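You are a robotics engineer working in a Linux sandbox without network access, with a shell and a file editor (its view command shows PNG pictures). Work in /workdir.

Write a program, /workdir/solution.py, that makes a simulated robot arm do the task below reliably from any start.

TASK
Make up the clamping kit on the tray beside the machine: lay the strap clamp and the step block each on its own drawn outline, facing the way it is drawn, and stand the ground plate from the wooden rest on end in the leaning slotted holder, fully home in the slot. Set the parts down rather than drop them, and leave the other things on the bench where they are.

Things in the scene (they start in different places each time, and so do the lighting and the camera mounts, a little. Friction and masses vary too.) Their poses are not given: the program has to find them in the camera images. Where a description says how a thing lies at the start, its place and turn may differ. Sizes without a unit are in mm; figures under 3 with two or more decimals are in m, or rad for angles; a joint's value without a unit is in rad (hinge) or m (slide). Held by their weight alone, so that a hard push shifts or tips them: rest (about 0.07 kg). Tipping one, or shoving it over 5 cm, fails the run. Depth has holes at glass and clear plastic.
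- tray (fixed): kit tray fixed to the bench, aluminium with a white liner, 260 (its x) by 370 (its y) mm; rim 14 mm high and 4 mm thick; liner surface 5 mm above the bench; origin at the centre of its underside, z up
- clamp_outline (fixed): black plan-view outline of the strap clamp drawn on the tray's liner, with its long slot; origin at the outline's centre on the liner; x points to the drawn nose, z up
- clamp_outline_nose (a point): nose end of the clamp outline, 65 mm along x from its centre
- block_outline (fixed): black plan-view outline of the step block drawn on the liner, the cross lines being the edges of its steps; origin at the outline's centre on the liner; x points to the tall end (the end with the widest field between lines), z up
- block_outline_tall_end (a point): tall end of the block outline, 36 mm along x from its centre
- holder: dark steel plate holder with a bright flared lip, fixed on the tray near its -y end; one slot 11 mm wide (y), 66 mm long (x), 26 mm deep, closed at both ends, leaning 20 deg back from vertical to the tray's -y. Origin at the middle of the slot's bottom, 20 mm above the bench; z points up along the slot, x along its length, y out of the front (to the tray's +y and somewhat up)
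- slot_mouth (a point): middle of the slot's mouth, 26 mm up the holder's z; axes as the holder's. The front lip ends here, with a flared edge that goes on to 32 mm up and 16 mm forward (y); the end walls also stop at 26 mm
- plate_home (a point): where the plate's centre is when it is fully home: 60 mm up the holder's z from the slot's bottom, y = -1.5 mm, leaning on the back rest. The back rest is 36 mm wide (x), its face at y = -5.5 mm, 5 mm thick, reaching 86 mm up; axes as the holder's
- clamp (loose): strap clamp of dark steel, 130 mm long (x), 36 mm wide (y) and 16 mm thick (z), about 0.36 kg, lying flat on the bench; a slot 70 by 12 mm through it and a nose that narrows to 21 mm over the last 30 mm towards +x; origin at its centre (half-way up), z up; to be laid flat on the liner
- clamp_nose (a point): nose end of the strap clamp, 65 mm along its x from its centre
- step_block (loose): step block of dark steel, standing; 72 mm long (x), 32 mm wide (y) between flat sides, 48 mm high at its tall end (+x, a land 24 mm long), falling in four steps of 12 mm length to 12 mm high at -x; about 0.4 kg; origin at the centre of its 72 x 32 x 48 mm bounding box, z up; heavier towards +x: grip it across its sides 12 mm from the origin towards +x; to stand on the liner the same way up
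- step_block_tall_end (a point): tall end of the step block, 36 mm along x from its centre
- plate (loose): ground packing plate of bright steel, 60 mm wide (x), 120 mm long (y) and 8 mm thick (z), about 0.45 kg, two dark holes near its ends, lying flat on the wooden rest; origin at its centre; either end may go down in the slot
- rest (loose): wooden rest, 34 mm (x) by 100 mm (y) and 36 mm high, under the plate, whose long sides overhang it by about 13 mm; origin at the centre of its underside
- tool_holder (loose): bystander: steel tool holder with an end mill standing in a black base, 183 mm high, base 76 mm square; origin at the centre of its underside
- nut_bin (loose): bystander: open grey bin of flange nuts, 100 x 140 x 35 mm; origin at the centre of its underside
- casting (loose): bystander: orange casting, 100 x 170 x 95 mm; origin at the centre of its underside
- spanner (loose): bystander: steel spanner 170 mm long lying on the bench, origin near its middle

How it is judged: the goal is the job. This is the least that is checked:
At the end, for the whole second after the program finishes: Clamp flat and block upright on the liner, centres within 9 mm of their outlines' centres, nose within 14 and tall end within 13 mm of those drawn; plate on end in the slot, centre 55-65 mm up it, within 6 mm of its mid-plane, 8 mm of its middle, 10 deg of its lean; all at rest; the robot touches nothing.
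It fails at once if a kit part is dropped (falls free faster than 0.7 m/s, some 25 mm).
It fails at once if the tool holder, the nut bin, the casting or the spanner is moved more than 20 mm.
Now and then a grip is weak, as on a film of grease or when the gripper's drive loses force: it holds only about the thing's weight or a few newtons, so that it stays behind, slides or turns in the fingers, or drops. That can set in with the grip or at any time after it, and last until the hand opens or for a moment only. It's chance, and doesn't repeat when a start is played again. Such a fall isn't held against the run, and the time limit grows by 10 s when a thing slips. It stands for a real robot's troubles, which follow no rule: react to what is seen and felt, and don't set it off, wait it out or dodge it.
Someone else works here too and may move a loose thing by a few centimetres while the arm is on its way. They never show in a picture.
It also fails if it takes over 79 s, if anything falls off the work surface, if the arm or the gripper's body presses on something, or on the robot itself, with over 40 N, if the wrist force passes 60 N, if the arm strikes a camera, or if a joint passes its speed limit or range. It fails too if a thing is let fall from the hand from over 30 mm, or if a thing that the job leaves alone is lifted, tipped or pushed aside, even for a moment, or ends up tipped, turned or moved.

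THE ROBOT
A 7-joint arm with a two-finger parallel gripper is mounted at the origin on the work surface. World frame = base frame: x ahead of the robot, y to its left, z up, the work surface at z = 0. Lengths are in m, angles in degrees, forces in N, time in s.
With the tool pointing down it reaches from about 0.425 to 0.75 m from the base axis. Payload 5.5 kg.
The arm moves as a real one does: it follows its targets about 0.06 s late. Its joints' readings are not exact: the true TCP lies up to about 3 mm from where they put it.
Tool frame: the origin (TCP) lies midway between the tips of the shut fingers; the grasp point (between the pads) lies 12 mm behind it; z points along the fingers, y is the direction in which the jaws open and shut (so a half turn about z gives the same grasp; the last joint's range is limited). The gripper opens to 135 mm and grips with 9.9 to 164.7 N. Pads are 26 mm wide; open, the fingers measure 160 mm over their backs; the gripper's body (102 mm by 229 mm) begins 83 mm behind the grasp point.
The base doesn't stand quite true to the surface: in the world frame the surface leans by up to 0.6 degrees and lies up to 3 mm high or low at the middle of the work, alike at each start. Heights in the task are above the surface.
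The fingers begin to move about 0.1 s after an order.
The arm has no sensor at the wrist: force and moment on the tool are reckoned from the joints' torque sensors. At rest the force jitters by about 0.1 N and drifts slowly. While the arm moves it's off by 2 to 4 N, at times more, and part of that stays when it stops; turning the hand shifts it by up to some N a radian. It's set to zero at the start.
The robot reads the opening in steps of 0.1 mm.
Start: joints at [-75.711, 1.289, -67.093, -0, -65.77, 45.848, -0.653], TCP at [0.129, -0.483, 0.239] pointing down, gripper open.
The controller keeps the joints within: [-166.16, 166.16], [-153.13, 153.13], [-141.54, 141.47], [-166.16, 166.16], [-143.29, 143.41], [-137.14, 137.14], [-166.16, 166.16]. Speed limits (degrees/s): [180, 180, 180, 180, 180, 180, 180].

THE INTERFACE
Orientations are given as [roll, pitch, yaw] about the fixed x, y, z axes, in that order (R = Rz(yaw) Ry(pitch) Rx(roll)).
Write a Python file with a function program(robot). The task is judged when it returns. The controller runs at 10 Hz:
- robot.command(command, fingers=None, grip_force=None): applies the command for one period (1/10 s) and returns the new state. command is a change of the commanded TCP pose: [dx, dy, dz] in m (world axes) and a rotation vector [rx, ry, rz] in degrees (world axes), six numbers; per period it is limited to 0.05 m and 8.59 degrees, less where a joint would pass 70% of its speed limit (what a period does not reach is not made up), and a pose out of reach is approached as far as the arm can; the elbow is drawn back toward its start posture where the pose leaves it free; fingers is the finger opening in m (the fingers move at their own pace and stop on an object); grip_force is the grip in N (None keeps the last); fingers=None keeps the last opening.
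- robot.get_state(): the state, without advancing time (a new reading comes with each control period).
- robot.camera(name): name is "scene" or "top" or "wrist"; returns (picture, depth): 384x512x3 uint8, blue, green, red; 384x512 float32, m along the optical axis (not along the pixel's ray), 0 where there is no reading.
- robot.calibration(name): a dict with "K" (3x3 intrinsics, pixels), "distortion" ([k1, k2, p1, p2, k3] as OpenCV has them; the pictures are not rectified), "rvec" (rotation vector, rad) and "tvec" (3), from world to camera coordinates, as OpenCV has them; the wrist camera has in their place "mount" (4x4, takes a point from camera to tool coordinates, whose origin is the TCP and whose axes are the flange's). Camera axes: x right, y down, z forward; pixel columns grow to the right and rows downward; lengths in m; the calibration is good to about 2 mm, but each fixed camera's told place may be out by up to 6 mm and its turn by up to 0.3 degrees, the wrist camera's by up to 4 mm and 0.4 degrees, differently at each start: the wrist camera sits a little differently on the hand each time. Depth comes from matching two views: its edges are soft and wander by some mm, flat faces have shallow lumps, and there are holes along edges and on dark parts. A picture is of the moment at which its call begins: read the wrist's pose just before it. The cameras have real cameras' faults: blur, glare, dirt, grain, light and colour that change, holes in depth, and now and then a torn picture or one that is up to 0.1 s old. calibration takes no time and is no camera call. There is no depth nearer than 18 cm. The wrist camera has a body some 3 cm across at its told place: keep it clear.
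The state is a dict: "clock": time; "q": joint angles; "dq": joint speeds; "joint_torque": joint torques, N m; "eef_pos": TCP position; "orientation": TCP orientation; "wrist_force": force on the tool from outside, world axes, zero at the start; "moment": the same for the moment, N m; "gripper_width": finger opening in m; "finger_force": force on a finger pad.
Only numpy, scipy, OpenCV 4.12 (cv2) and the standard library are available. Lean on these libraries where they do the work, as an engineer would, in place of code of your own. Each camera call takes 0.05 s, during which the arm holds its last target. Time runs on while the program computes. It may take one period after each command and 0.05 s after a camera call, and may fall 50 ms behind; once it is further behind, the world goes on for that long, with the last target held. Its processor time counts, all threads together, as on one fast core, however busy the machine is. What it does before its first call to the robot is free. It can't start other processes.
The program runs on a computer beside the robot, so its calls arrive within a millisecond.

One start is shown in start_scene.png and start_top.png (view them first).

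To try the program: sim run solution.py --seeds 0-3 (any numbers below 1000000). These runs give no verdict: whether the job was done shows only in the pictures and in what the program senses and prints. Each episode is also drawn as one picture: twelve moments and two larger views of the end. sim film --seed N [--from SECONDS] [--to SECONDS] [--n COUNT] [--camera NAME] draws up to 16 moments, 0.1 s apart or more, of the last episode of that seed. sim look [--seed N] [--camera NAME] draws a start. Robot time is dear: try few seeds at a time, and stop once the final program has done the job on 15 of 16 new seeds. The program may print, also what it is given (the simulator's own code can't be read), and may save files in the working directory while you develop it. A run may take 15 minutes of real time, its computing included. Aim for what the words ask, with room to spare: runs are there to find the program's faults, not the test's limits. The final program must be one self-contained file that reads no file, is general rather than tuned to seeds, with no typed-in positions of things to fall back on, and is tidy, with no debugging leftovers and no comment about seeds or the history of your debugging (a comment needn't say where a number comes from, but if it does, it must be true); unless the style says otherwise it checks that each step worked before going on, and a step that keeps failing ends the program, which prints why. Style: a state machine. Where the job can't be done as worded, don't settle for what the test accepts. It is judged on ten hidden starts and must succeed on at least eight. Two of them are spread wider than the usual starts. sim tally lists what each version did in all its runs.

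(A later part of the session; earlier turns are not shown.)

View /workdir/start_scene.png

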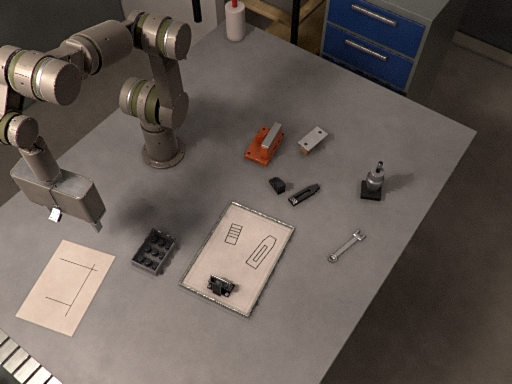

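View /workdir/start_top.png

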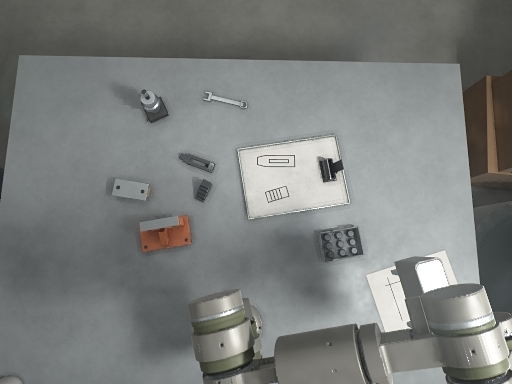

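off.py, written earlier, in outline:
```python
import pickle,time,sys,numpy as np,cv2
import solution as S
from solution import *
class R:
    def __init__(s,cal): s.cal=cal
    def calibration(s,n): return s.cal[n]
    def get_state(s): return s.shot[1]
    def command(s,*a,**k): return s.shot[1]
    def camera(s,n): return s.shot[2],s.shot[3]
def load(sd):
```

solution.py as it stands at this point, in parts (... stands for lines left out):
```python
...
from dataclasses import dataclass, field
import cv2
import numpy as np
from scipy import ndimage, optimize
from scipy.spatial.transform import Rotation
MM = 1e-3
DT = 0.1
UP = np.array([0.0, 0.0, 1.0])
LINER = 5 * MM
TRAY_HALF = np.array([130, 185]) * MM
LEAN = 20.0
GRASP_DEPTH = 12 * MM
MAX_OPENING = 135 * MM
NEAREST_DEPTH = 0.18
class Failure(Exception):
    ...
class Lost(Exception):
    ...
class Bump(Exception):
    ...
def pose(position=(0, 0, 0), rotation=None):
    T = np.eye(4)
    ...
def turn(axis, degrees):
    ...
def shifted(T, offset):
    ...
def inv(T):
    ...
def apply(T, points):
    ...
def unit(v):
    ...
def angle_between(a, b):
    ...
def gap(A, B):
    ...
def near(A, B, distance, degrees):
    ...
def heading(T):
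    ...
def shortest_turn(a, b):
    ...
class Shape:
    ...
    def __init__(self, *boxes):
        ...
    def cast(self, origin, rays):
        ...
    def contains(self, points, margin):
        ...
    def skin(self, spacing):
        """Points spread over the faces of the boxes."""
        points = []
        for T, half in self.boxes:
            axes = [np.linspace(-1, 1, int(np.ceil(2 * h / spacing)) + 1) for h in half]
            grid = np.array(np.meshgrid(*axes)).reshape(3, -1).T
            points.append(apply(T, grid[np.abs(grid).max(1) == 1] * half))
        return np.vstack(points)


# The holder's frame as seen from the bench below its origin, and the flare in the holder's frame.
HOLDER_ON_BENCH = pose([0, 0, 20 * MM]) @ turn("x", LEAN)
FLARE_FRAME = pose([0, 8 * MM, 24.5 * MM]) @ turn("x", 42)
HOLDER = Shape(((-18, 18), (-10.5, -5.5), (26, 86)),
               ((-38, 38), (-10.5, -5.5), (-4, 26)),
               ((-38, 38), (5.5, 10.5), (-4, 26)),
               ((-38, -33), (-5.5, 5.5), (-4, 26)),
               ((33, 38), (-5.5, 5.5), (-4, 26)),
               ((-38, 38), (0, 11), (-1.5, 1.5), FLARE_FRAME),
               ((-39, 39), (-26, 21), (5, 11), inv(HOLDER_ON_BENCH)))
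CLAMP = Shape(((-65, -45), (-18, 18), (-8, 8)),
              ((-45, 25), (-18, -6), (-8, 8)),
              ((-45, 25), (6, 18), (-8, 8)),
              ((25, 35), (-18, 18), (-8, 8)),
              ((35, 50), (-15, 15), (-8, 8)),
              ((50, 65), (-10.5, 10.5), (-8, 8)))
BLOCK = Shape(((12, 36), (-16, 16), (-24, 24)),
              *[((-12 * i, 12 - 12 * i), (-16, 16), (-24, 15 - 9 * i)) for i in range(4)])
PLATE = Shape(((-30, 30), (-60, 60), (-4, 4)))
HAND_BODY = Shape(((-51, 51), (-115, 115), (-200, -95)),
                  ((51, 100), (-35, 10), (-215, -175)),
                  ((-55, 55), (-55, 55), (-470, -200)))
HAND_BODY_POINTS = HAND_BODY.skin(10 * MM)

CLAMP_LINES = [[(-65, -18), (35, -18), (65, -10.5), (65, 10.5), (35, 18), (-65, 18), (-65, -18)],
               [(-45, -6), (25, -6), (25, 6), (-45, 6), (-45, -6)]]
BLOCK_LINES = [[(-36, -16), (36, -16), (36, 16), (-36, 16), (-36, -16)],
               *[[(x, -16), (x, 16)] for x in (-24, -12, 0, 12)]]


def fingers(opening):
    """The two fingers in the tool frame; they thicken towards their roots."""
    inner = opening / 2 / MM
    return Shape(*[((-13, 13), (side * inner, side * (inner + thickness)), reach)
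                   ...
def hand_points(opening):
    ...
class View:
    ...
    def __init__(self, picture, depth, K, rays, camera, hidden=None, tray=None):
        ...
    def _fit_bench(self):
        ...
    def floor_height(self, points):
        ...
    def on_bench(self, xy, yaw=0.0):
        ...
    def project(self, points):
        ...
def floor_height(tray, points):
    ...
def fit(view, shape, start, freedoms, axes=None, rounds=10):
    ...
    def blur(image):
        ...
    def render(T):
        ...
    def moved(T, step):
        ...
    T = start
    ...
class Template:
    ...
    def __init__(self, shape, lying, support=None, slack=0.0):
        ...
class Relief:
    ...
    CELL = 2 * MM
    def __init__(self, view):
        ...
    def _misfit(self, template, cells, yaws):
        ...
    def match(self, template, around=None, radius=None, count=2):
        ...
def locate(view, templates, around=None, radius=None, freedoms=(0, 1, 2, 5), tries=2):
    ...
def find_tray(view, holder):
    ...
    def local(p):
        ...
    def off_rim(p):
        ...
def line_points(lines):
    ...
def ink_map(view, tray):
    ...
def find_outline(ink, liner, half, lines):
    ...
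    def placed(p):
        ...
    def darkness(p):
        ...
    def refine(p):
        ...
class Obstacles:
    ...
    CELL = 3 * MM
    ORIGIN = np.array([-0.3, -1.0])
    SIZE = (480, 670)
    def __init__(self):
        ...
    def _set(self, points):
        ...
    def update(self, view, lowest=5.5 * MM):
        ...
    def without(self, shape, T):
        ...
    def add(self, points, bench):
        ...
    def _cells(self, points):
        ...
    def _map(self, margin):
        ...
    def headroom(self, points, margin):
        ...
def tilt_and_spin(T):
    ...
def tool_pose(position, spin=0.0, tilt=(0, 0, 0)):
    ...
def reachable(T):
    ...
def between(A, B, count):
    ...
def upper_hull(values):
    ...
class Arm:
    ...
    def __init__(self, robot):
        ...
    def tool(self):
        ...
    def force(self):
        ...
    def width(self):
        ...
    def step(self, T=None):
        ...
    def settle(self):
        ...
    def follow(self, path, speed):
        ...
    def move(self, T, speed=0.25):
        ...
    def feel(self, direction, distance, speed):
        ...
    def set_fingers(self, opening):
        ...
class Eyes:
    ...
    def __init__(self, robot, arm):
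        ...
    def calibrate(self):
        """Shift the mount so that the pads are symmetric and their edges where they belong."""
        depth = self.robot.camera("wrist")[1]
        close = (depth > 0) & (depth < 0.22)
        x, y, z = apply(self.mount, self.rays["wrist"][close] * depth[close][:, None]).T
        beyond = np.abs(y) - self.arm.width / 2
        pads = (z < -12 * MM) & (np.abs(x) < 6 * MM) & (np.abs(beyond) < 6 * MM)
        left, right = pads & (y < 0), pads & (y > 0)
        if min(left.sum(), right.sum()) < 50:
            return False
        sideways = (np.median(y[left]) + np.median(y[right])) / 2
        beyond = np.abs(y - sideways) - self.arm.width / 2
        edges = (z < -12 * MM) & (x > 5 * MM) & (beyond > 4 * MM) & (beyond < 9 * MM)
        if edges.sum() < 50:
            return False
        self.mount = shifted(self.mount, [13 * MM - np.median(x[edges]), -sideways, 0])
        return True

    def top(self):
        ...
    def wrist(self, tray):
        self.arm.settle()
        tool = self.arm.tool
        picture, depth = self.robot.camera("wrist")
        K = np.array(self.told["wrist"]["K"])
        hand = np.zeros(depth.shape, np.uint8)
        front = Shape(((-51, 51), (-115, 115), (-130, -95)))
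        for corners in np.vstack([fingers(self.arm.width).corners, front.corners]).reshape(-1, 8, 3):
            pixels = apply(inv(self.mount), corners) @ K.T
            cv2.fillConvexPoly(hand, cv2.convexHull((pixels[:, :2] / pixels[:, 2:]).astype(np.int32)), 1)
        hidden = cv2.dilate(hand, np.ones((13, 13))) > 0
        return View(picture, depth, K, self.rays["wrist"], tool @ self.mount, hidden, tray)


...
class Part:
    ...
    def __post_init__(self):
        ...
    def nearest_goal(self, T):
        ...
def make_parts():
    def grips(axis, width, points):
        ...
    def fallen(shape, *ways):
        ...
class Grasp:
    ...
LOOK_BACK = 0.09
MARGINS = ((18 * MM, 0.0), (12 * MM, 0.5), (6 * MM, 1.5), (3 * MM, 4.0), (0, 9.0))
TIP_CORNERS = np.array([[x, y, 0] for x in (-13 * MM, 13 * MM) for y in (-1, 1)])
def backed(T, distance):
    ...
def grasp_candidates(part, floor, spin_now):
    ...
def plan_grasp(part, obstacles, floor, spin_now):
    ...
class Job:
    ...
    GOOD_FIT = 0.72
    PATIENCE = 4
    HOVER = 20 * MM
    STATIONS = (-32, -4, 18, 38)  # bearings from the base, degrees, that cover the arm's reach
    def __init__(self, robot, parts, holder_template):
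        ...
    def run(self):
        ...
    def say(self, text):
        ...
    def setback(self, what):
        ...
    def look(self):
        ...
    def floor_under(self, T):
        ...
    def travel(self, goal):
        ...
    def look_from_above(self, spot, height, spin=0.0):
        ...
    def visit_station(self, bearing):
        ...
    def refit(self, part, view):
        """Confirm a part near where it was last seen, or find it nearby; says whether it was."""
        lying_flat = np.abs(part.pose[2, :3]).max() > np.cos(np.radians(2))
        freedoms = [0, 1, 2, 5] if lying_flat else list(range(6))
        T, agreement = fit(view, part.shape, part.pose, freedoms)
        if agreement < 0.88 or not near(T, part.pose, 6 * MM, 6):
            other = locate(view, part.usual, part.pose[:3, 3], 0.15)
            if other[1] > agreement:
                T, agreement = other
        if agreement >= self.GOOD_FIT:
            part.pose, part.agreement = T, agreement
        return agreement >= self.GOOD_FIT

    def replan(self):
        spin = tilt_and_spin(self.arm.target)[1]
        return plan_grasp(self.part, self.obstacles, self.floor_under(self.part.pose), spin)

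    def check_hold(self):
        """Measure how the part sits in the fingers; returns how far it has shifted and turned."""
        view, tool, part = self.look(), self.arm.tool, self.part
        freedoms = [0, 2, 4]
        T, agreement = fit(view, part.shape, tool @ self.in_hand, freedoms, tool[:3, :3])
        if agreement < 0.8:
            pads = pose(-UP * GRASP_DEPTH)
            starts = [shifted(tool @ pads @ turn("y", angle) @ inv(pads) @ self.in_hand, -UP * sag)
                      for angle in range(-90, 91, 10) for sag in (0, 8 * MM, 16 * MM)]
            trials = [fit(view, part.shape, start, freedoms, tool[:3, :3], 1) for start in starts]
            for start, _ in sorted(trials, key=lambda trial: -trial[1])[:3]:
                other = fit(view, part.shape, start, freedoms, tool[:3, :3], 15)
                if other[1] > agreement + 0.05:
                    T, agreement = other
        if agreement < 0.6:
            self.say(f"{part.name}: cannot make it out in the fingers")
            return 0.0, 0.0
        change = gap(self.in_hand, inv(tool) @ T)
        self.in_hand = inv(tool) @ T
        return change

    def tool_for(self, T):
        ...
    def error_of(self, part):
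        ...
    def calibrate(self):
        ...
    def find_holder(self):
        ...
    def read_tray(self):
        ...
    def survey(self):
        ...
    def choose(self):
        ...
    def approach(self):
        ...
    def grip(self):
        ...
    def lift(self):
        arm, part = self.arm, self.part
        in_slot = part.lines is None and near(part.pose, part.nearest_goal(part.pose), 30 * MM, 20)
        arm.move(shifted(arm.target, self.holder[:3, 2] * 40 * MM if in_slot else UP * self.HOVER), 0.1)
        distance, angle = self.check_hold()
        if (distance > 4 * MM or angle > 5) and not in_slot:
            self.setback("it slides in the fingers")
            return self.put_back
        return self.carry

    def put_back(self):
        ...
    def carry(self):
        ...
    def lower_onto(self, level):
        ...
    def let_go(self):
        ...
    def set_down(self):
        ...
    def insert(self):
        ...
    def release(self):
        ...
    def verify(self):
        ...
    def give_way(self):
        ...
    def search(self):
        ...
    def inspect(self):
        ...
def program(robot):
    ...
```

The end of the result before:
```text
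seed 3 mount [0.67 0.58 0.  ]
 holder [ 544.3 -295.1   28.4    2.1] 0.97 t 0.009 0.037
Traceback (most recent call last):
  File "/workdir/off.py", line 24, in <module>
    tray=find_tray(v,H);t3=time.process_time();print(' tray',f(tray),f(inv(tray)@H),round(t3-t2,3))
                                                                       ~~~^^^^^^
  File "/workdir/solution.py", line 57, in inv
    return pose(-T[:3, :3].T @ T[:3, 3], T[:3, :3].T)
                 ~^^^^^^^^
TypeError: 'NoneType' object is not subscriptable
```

```bash
cd /workdir; cat > t.py <<'E'
from off import *
o=[]
for sd in (3,6,9,11):
    view=load(sd)[0];v=view(4);print(v.plane)
    c=cv2.applyColorMap(np.clip((v.height+.005)/.02*255,0,255).astype(np.uint8),cv2.COLORMAP_TURBO);c[~v.solid]=0;o.append(c)
cv2.imwrite('m.png',np.vstack([np.hstack(o[:2]),np.hstack(o[2:])]))
E
python3 t.py
```

View /workdir/m.png

```text
[ 0.00036824 -0.01101686  0.00512991]
[ 0.0008829  -0.01052081  0.00296686]
[-0.00532873 -0.00701888  0.00638875]
[-0.00152286 -0.00277671  0.00564874]
```

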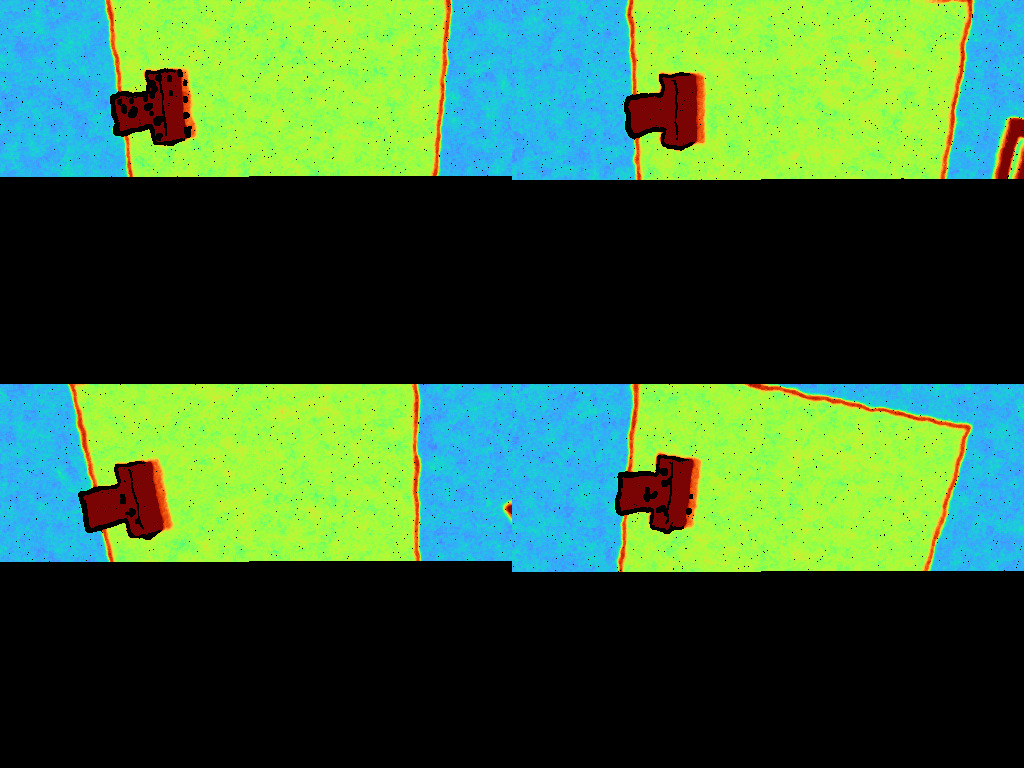

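```bash
cd /workdir; sed -i 's/front = Shape(((-51, 51), (-115, 115), (-130, -95)))/front = Shape(((-22, 22), (-115, 115), (-100, -95)))/' solution.py; OMP_NUM_THREADS=1 OPENBLAS_NUM_THREADS=1 python3 off.py
```

```text
seed 3 mount [0.67 0.58 0.  ]
 holder [ 544.3 -295.1   28.4    2.2] 0.97 t 0.009 0.037
 tray [ 539.2 -171.2    7.2    2.1] [   0.5 -124.3   19.8    0.1] 0.01
    4 [   0.4 -124.3   20.    -0. ] 0.95 [-0.1 -0.1 -0.4  0.6] 0.96
    7 [  -0.5 -122.7   19.9    0. ] 0.98 [ 0.1 -0.  -0.2 -0.5] 0.98
    8 [  -0.5 -122.2   19.4    0. ] 0.98 [-0.1 -0.   0.3  0.3] 0.97
    9 [  -0.6 -122.3   19.5    0. ] 0.97 [-0.1  0.   0.2  0.3] 0.97
 outline block [-67.1  55.    5.  -89.9] 0.68 0.054
 outline clamp [64.3 42.1  5.  78.2] 0.67 0.105
  block [483.7 157.9  28.5 -89.2] 0.98 0.044 [482.8 159.   29.2 -88.6] 0.97 0.048
  clamp [598.8 232.2  12.2  32.5] 1.0 0.064 [599.2 233.7  13.1  32.4] 1.0 0.096
  plate [ 581.8  366.5   43.2 -171.3] 0.99 0.074 [ 581.9  366.6   44.2 -171.6] 0.97 0.059
seed 6 mount [ 1.52 -0.6   0.  ]
 holder [ 523.8 -324.6   27.3   -0.8] 0.97 t 0.008 0.034
 tray [ 529.9 -199.5    5.6   -2.5] [  -0.6 -125.5   20.4    1.7] 0.013
    4 [  -0.2 -125.6   20.     0. ] 0.97 [-0.2  0.1  0.2  0.3] 0.97
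    7 [  -2.2 -123.5   20.2    0. ] 0.97 [ 0.  -0.   0.2 -0.1] 0.98
    8 [  -1.9 -122.4   19.8    0. ] 0.97 [-0.  -0.   0.2  0. ] 0.97
    9 [  -1.6 -123.1   20.7    0. ] 0.97 [ 0.  -0.   0.4 -0.1] 0.98
 outline block [ 66.2  44.8   5.  -80.9] 0.68 0.06
 outline clamp [-55.7  59.7   5.   82.2] 0.67 0.123
  block [639.3 237.1  26.4 -24.4] 0.98 0.043 [640.7 239.4  27.3 -25.3] 0.97 0.047
  clamp [608.   63.3  11.6  -3.9] 0.99 0.099 [599.   62.9  12.  170.2] 0.83 0.127
  plate [459.4 317.9  41.5   5.4] 0.99 0.06 [ 460.   318.2   42.5 -175.2] 1.0 0.059
seed 9 mount [ 1.09 -1.09  0.  ]
 holder [ 520.5 -400.1   26.7    6.7] 0.97 t 0.008 0.037
 tray [ 505.4 -275.5    5.6    6.6] [   0.5 -125.6   20.3    0.1] 0.01
    4 [   0.6 -125.7   20.    -0. ] 0.98 [-0.   0.   0.1 -0. ] 0.98
    7 [   1.6 -123.7   20.1   -0. ] 0.99 [-0.1  0.   0.3  0.1] 0.98
    8 [   1.5 -124.1   20.    -0. ] 0.99 [-0.1  0.   0.2  0.3] 0.99
    9 [   1.8 -124.2   20.4   -0. ] 0.99 [-0.   0.   0.3  0.3] 0.99
 outline block [  59.7   54.6    5.  -101.2] 0.68 0.06
 outline clamp [-57.5  69.5   5.   97.5] 0.67 0.124
  block [531.4  56.1  26.8 -55.9] 0.96 0.052 [532.7  56.7  26.8 -57.4] 0.98 0.045
  clamp [548.1 195.6  10.   45. ] 1.0 0.062 [547.6 196.3   9.9  46.1] 1.0 0.059
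  plate [470.1 305.3  42.3  14.5] 0.99 0.045 [ 469.5  306.    42.1 -166. ] 0.99 0.061
seed 11 mount [ 3.75 -0.89  0.  ]
 holder [ 419.4 -432.    26.   -10.5] 0.97 t 0.008 0.026
 tray [ 442.5 -310.1    5.9  -10.6] [  -0.4 -124.1   19.8    0.1] 0.012
    4 [  -0.4 -124.2   20.    -0. ] 0.97 [-0.1 -0.1 -0.4  0.1] 0.98
    7 [  -0.2 -126.8   21.1    0. ] 0.99 [-0.2 -0.  -0.   0.5] 0.99
    8 [   0.  -126.5   20.8    0. ] 0.98 [-0.2  0.   0.1  0.7] 0.98
    9 [  -0.1 -126.5   20.8    0. ] 0.98 [-0.1  0.   0.1  0.3] 0.98
 outline block [ 62.3  62.    5.  -90. ] 0.68 0.059
 outline clamp [-63.9  70.4   5.   77.3] 0.67 0.121
  block [636.8  61.3  25.6 -11.4] 0.99 0.031 None 0.0 0.032
  clamp [418.5  92.6   8.4  31.4] 0.82 0.093 [420.4  85.8   9.9  40.1] 1.0 0.057
  plate None 0.0 0.019 [413.5 224.   42.   -1.6] 0.98 0.077
seed 13 mount [ 0.72 -1.69  0.  ]
 holder [ 580.6 -317.1   27.9   -4.2] 0.96 t 0.008 0.039
 tray [ 592.4 -193.3    7.9   -5.4] [  -0.3 -124.5   19.4    1.1] 0.012
    4 [   0.1 -124.8   20.    -0. ] 0.95 [-0.1 -0.1 -0.5  0.5] 0.95
    7 [   1.5 -123.3   20.1   -0. ] 0.97 [-0.  -0.  -0.3  0.4] 0.98
    8 [   1.8 -123.5   19.7   -0. ] 0.98 [-0.1  0.   0.1  0.4] 0.98
    9 [   2.  -123.5   19.7   -0. ] 0.98 [-0.1  0.   0.1  0.3] 0.98
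 outline block [-62.   72.9   5.  -81.9] 0.68 0.058
 outline clamp [64.1 72.8  5.  81. ] 0.68 0.118
  block [608.1 125.9  29.3 -49.3] 0.97 0.048 [607.4 126.4  29.3 -48.8] 1.0 0.043
  clamp [477.8 185.9  13.6  39.4] 0.99 0.052 [477.6 187.1  13.3  38.9] 1.0 0.071
  plate [559.9 344.7  45.4  10.5] 1.0 0.062 [ 558.5  346.4   44.9 -169.6] 1.0 0.046
seed 18 mount [ 3.26 -0.16  0.  ]
 holder [ 575.2 -273.4   26.9   -7.8] 0.95 t 0.008 0.049
 tray [ 596.5 -150.     5.6   -9.4] [  -0.8 -125.5   20.3    1.6] 0.014
    4 [  -0.4 -125.5   20.     0. ] 0.96 [-0.3  0.   0.1  1. ] 0.96
    7 [  -0.4 -124.    20.5    0. ] 0.99 [ 0.   0.   0.1 -0.1] 0.99
    8 [  -0.9 -123.4   20.1    0. ] 0.98 [ 0.1  0.   0.3 -0.1] 0.99
    9 [  -1.1 -123.7   20.3    0. ] 0.97 [ 0.  -0.   0.4 -0. ] 0.98
 outline block [ 58.1  43.9   5.1 -84.4] 0.68 0.059
 outline clamp [-55.6  57.3   5.1  88.6] 0.67 0.119
  block [628.6 189.6  27.  -66.3] 0.99 0.044 [629.  191.1  27.4 -66.2] 0.98 0.046
  clamp [451.9 114.3  11.5  49.4] 1.0 0.043 [452.7 113.8  11.9  50.2] 1.0 0.052
  plate [ 579.6  390.5   42.  -166.8] 1.0 0.058 [ 580.2  390.9   42.8 -167.7] 0.99 0.054
seed 26 mount [4.37 1.45 0.  ]
 holder [ 590.7 -381.2   24.9    6. ] 0.99 t 0.008 0.019
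 tray [ 581.3 -256.5    3.5    4.9] [  -1.3 -125.3   20.     1.1] 0.011
    4 [  -0.7 -125.5   20.1    0. ] 0.99 [-0.  -0.1 -0.2  0.1] 0.99
    7 [  -1.8 -124.1   20.2    0. ] 0.98 [-0.1  0.   0.5  0.1] 0.99
    8 [  -1.  -123.9   20.7    0. ] 0.98 [ 0.1  0.   0.4 -0.1] 0.98
    9 [  -1.1 -123.3   20.1    0. ] 0.98 [0.  0.  0.5 0. ] 0.98
 outline block [ 59.   46.6   5.1 -94.4] 0.67 0.052
 outline clamp [-57.6  56.9   5.1  78. ] 0.66 0.103
  block [461.4 217.4  24.1 -58.6] 0.98 0.046 [460.9 217.1  25.  -58.4] 0.98 0.04
  clamp [598.7 137.3   9.   63.1] 1.0 0.051 [598.6 137.2   9.8  62.7] 1.0 0.06
  plate [ 583.8  311.4   40.1 -166.8] 1.0 0.051 [ 583.6  311.6   40.5 -166.6] 1.0 0.049
seed 28 mount [-1.09  2.35  0.  ]
 holder [ 443.5 -276.1   23.4  -10.3] 0.98 t 0.006 0.047
 tray [ 466.5 -153.3    2.5  -10.5] [  -0.2 -125.1   20.     0.2] 0.013
    4 [  -0.1 -125.2   20.    -0. ] 0.98 [ 0.  -0.  -0.1 -0. ] 0.98
    7 [   0.8 -124.    20.5   -0. ] 0.99 [ 0.1  0.   0.3 -0.2] 1.0
    8 [   1.1 -124.7   20.9   -0. ] 0.98 [-0.1 -0.   0.1  0.3] 0.98
    9 [   1.2 -124.6   20.8   -0. ] 0.97 [0.  0.  0.3 0. ] 0.98
 outline block [-68.7  51.    5.  -82.1] 0.68 0.058
 outline clamp [61.4 69.9  5.  98.9] 0.63 0.113
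  block [460.6 264.5  23.9 -53.2] 0.99 0.051 [460.2 266.2  23.5 -52.2] 0.97 0.047
  clamp [623.3  96.3   7.5   9.6] 0.99 0.05 [624.2  97.    7.3  10.6] 0.97 0.074
  plate None 0.0 0.016 [391.  346.4  39.9 172.1] 0.99 0.047
```

```bash
cd /workdir; cat > t.py <<'E'
from off import *
o=[]
parts=make_parts();ht=Template(HOLDER,HOLDER_ON_BENCH,support=0.,slack=.004)
for sd in (13,18):
    view=load(sd)[0];v=view(4);H,a=locate(v,[ht]);tray=find_tray(v,H);v=view(4,tray);ink,liner,half=ink_map(v,tray)
    im=cv2.cvtColor(cv2.resize(np.uint8(ink/ink.max()*255),None,fx=4,fy=4,interpolation=cv2.INTER_CUBIC),cv2.COLOR_GRAY2BGR)
    for p in parts[:2]:
        T,a=find_outline(ink,liner,half,p.lines);q=line_points(p.lines);q=apply(inv(liner)@T,np.c_[q,0*q[:,0]]*MM)[:,:2]/MM+half
        for x,y in ((q+.5)*4).astype(int): im[y:y+2,x:x+2]=(0,0,255)
    o.append(im[500:])
cv2.imwrite('m.png',np.hstack(o))
E
python3 t.py
```

View /workdir/m.png

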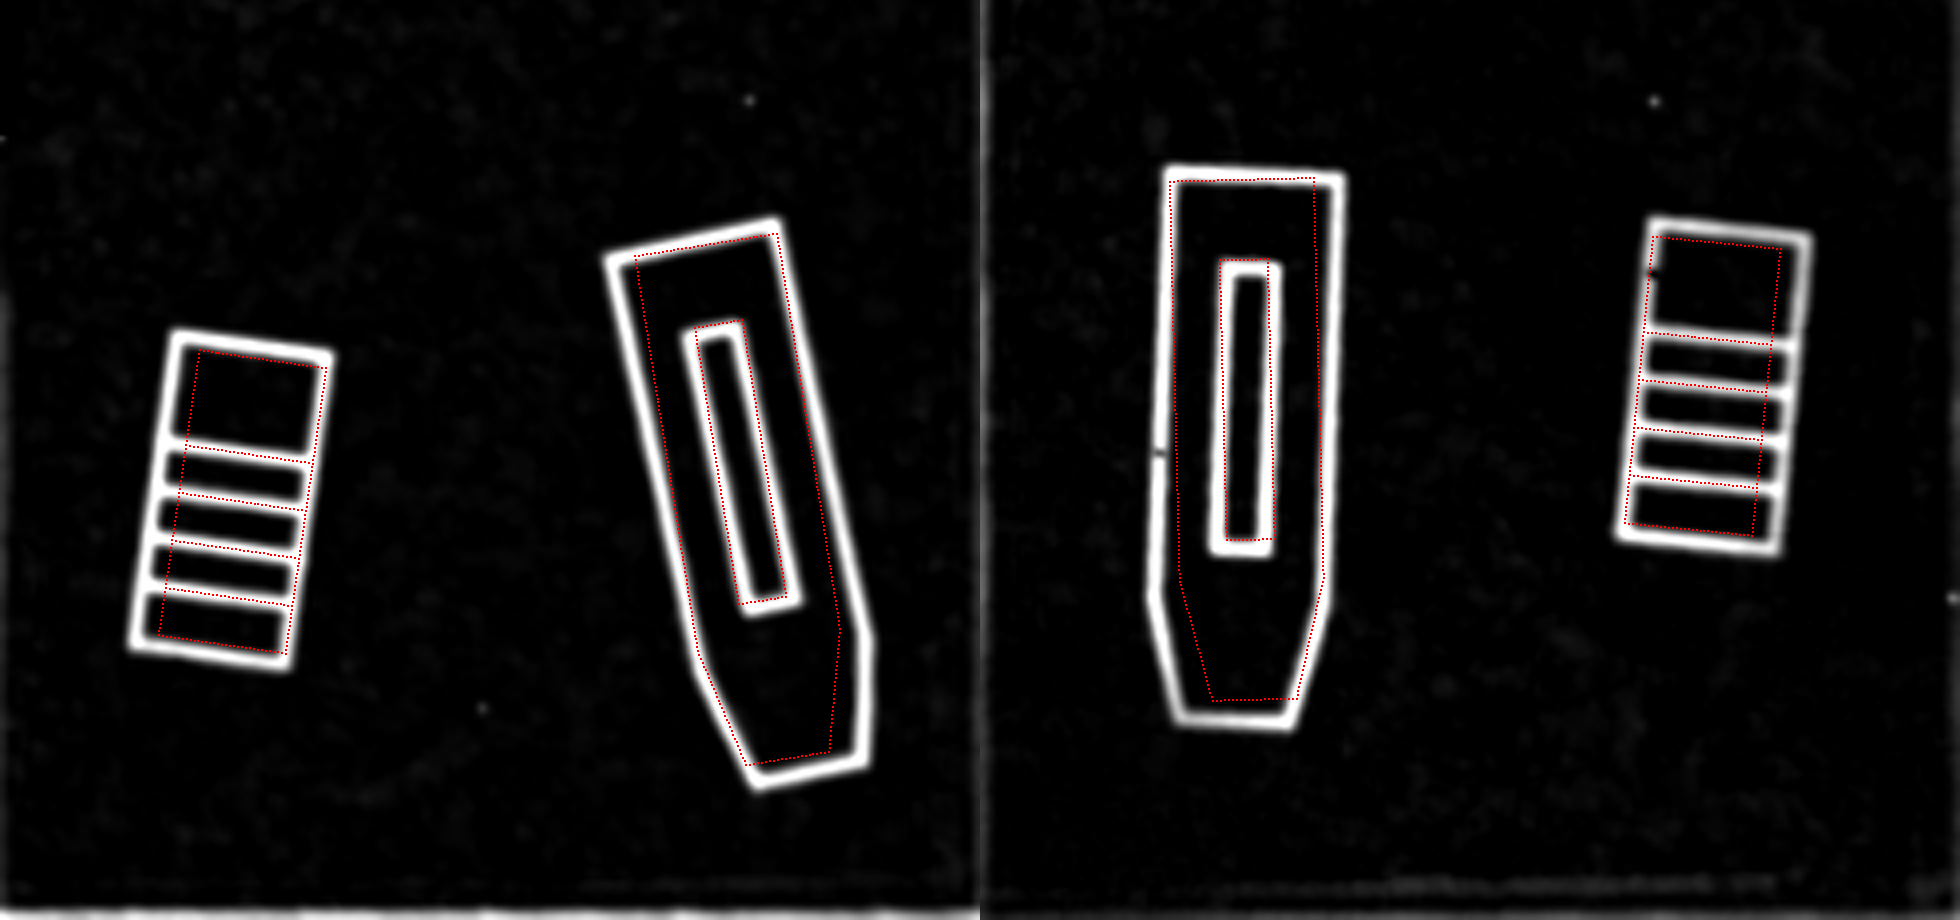

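```bash
cd /workdir; python3 - <<'E'
s=open('solution.py').read()
s=s.replace("""CLAMP_LINES = [[(-65, -18), (35, -18), (65, -10.5), (65, 10.5), (35, 18), (-65, 18), (-65, -18)],""","""# The outlines run 3 mm outside the parts' edges.
CLAMP_LINES = [[(-68, -21), (38, -21), (68, -13.5), (68, 13.5), (38, 21), (-68, 21), (-68, -21)],""")
s=s.replace("""[[(-36, -16), (36, -16), (36, 16), (-36, 16), (-36, -16)],
               *[[(x, -16), (x, 16)] for""","""[[(-39, -19), (39, -19), (39, 19), (-39, 19), (-39, -19)],
               *[[(x, -19), (x, 19)] for""")
s=s.replace("[13 * MM - np.median","[12 * MM - np.median").replace("if agreement < 0.88 or not near(T, part.pose","if agreement < 0.95 or not near(T, part.pose")
open('solution.py','w').write(s)
E
python3 off.py | grep outline
cat > hook.py <<'E'


_program = program
def program(robot):
    import pickle, time, traceback
    rec = dict(log=[], shots=[], ev=[])
    class P:
        def get_state(s): return robot.get_state()
        def calibration(s, n):
            rec[n] = robot.calibration(n); return rec[n]
        def command(s, c, **k):
            st = robot.command(c, **k); rec['log'].append((c, k, st)); return st
        def camera(s, n):
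            st = robot.get_state(); r = robot.camera(n); rec['shots'].append((n, st, *r)); return r
    def wrap(name):
        f = getattr(Job, name)
        def g(self, *a):
            g_ = self.grasp
            rec['ev'].append((self.arm.state['clock'], name, self.part and self.part.name, None if self.in_hand is None else self.in_hand.copy(), self.holder, self.tray))
            if name in ('grip',): print(f"   {self.arm.state['clock']:.1f} grip {self.part.name} tilt {angle_between(g_.tool[:3,2],-UP):.0f} margin {g_.margin} open {g_.opening:.3f} F {g_.force:.0f} agree {self.part.agreement:.2f}")
            r = f(self, *a)
            if name == 'check_hold': print(f"   {self.arm.state['clock']:.1f} hold {r[0]*1000:.1f} mm {r[1]:.1f} deg")
            return r
        setattr(Job, name, g)
    for n in 'calibrate find_holder read_tray survey choose approach grip lift put_back carry set_down insert release verify give_way search inspect check_hold'.split(): wrap(n)
    try:
        _program(P())
    finally:
        rec['end'] = [robot.camera('top')[0]]
        pickle.dump(rec, open('/workdir/data/last.pkl', 'wb'))
E
cat > go.sh <<'E'
#!/bin/bash
cat ${SRC:-solution.py} hook.py $EXTRA > dev.py
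for s in "$@"; do rm -f data/last.pkl; sim run dev.py --seeds $s | grep -v '^1 run'; mv data/last.pkl data/run$s.pkl; done
E
chmod +x go.sh; ./go.sh 0
```

```text
 outline block [-64.  55.   5. -90.] 1.0 0.126
 outline clamp [63.8 44.1  5.  81.6] 1.0 0.255
 outline block [ 63.2  44.3   5.  -81.1] 1.0 0.123
 outline clamp [-56.3  62.    5.   86. ] 1.0 0.262
 outline block [  56.7   55.1    5.  -101.3] 1.0 0.108
 outline clamp [-58.7  71.6   5.  101.1] 1.0 0.241
 outline block [ 65.   62.    5.  -89.9] 1.0 0.103
 outline clamp [-64.4  72.3   5.   80.8] 1.0 0.235
 outline block [-64.8  72.5   5.  -82. ] 1.0 0.096
 outline clamp [65.2 74.3  5.  77.6] 1.0 0.239
 outline block [ 61.   44.2   5.1 -84.1] 1.0 0.094
 outline clamp [-56.4  59.6   5.1  92.2] 1.0 0.233
 outline block [ 62.   46.2   5.1 -94.4] 1.0 0.089
 outline clamp [-58.   59.3   5.1  81.7] 1.0 0.228
 outline block [-65.8  51.4   5.  -82. ] 1.0 0.09
 outline clamp [ 61.3  67.7   5.  102. ] 1.0 0.225
seed 0: ran (64.67 s, 0.37 s of it while the program computed)
  peaks (forces smoothed over 0.04 s; joint_speed as a share of its limit): {'wrist_N': 15.96, 'joint_speed': 0.51}
  printed:
       7.1 grip block tilt 0 margin 0.018000000000000002 open 0.056 F 35 agree 1.00
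       9.1 hold 0.3 mm 0.6 deg
       10.6 hold 0.3 mm 0.5 deg
     13.4 s  block 1.4 mm and 0.5 deg from its outline
       15.7 grip clamp tilt 0 margin 0.018000000000000002 open 0.060 F 35 agree 1.00
       17.6 hold 0.1 mm 0.2 deg
       19.7 hold 0.1 mm 0.1 deg
     22.4 s  clamp 1.6 mm and 0.2 deg from its outline
     24.6 s  plate: the grasp had to be changed
     25.4 s  plate: the grasp had to be changed
     26.5 s  plate: the grasp had to be changed
       28.1 grip plate tilt 30 margin 0.012 open 0.084 F 45 agree 1.00
       30.1 hold 0.1 mm 0.1 deg
       33.7 hold 1.3 mm 0.0 deg
     38.6 s  plate at x -0.8, y -0.1, z 59.5 mm in the holder, 3.2 deg off
     40.3 s  block 4.4 mm and 1.3 deg from its outline
     40.3 s  clamp 5.0 mm and 0.0 deg from its outline
     40.3 s  clamp: it is not well placed
       42.6 grip clamp tilt 0 margin 0.012 open 0.060 F 35 agree 1.00
       44.7 hold 0.3 mm 0.2 deg
       45.0 hold 0.7 mm 0.1 deg
     47.8 s  clamp 0.5 mm and 0.3 deg from its outline
     48.9 s  block 4.5 mm and 1.5 deg from its outline
     48.9 s  clamp 1.5 mm and 0.3 deg from its outline
     48.9 s  plate at x 0.9, y -4.9, z 48.6 mm in the holder, 11.5 deg off
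     48.9 s  plate: it is not well placed
     50.6 s  plate: the grasp had to be changed
       52.2 grip plate tilt 1 margin 0.018000000000000002 open 0.084 F 35 agree 0.88
       54.8 hold 0.6 mm 1.1 deg
       55.7 hold 1.1 mm 0.1 deg
     60.4 s  plate at x -0.1, y -0.8, z 59.5 mm in the holder, 1.4 deg off
     61.9 s  block 4.6 mm and 1.4 deg from its outline
     61.9 s  clamp 1.8 mm and 0.3 deg from its outline
     61.9 s  plate at x 3.0, y -2.8, z 50.6 mm in the holder, 11.9 deg off
     61.9 s  plate: it is not well placed
     63.3 s  plate: the grasp had to be changed
    Giving up: plate: the grasp had to be changed, 5 times
seed 0 drawn, picture: /workdir/pics/film_12_0.png
```

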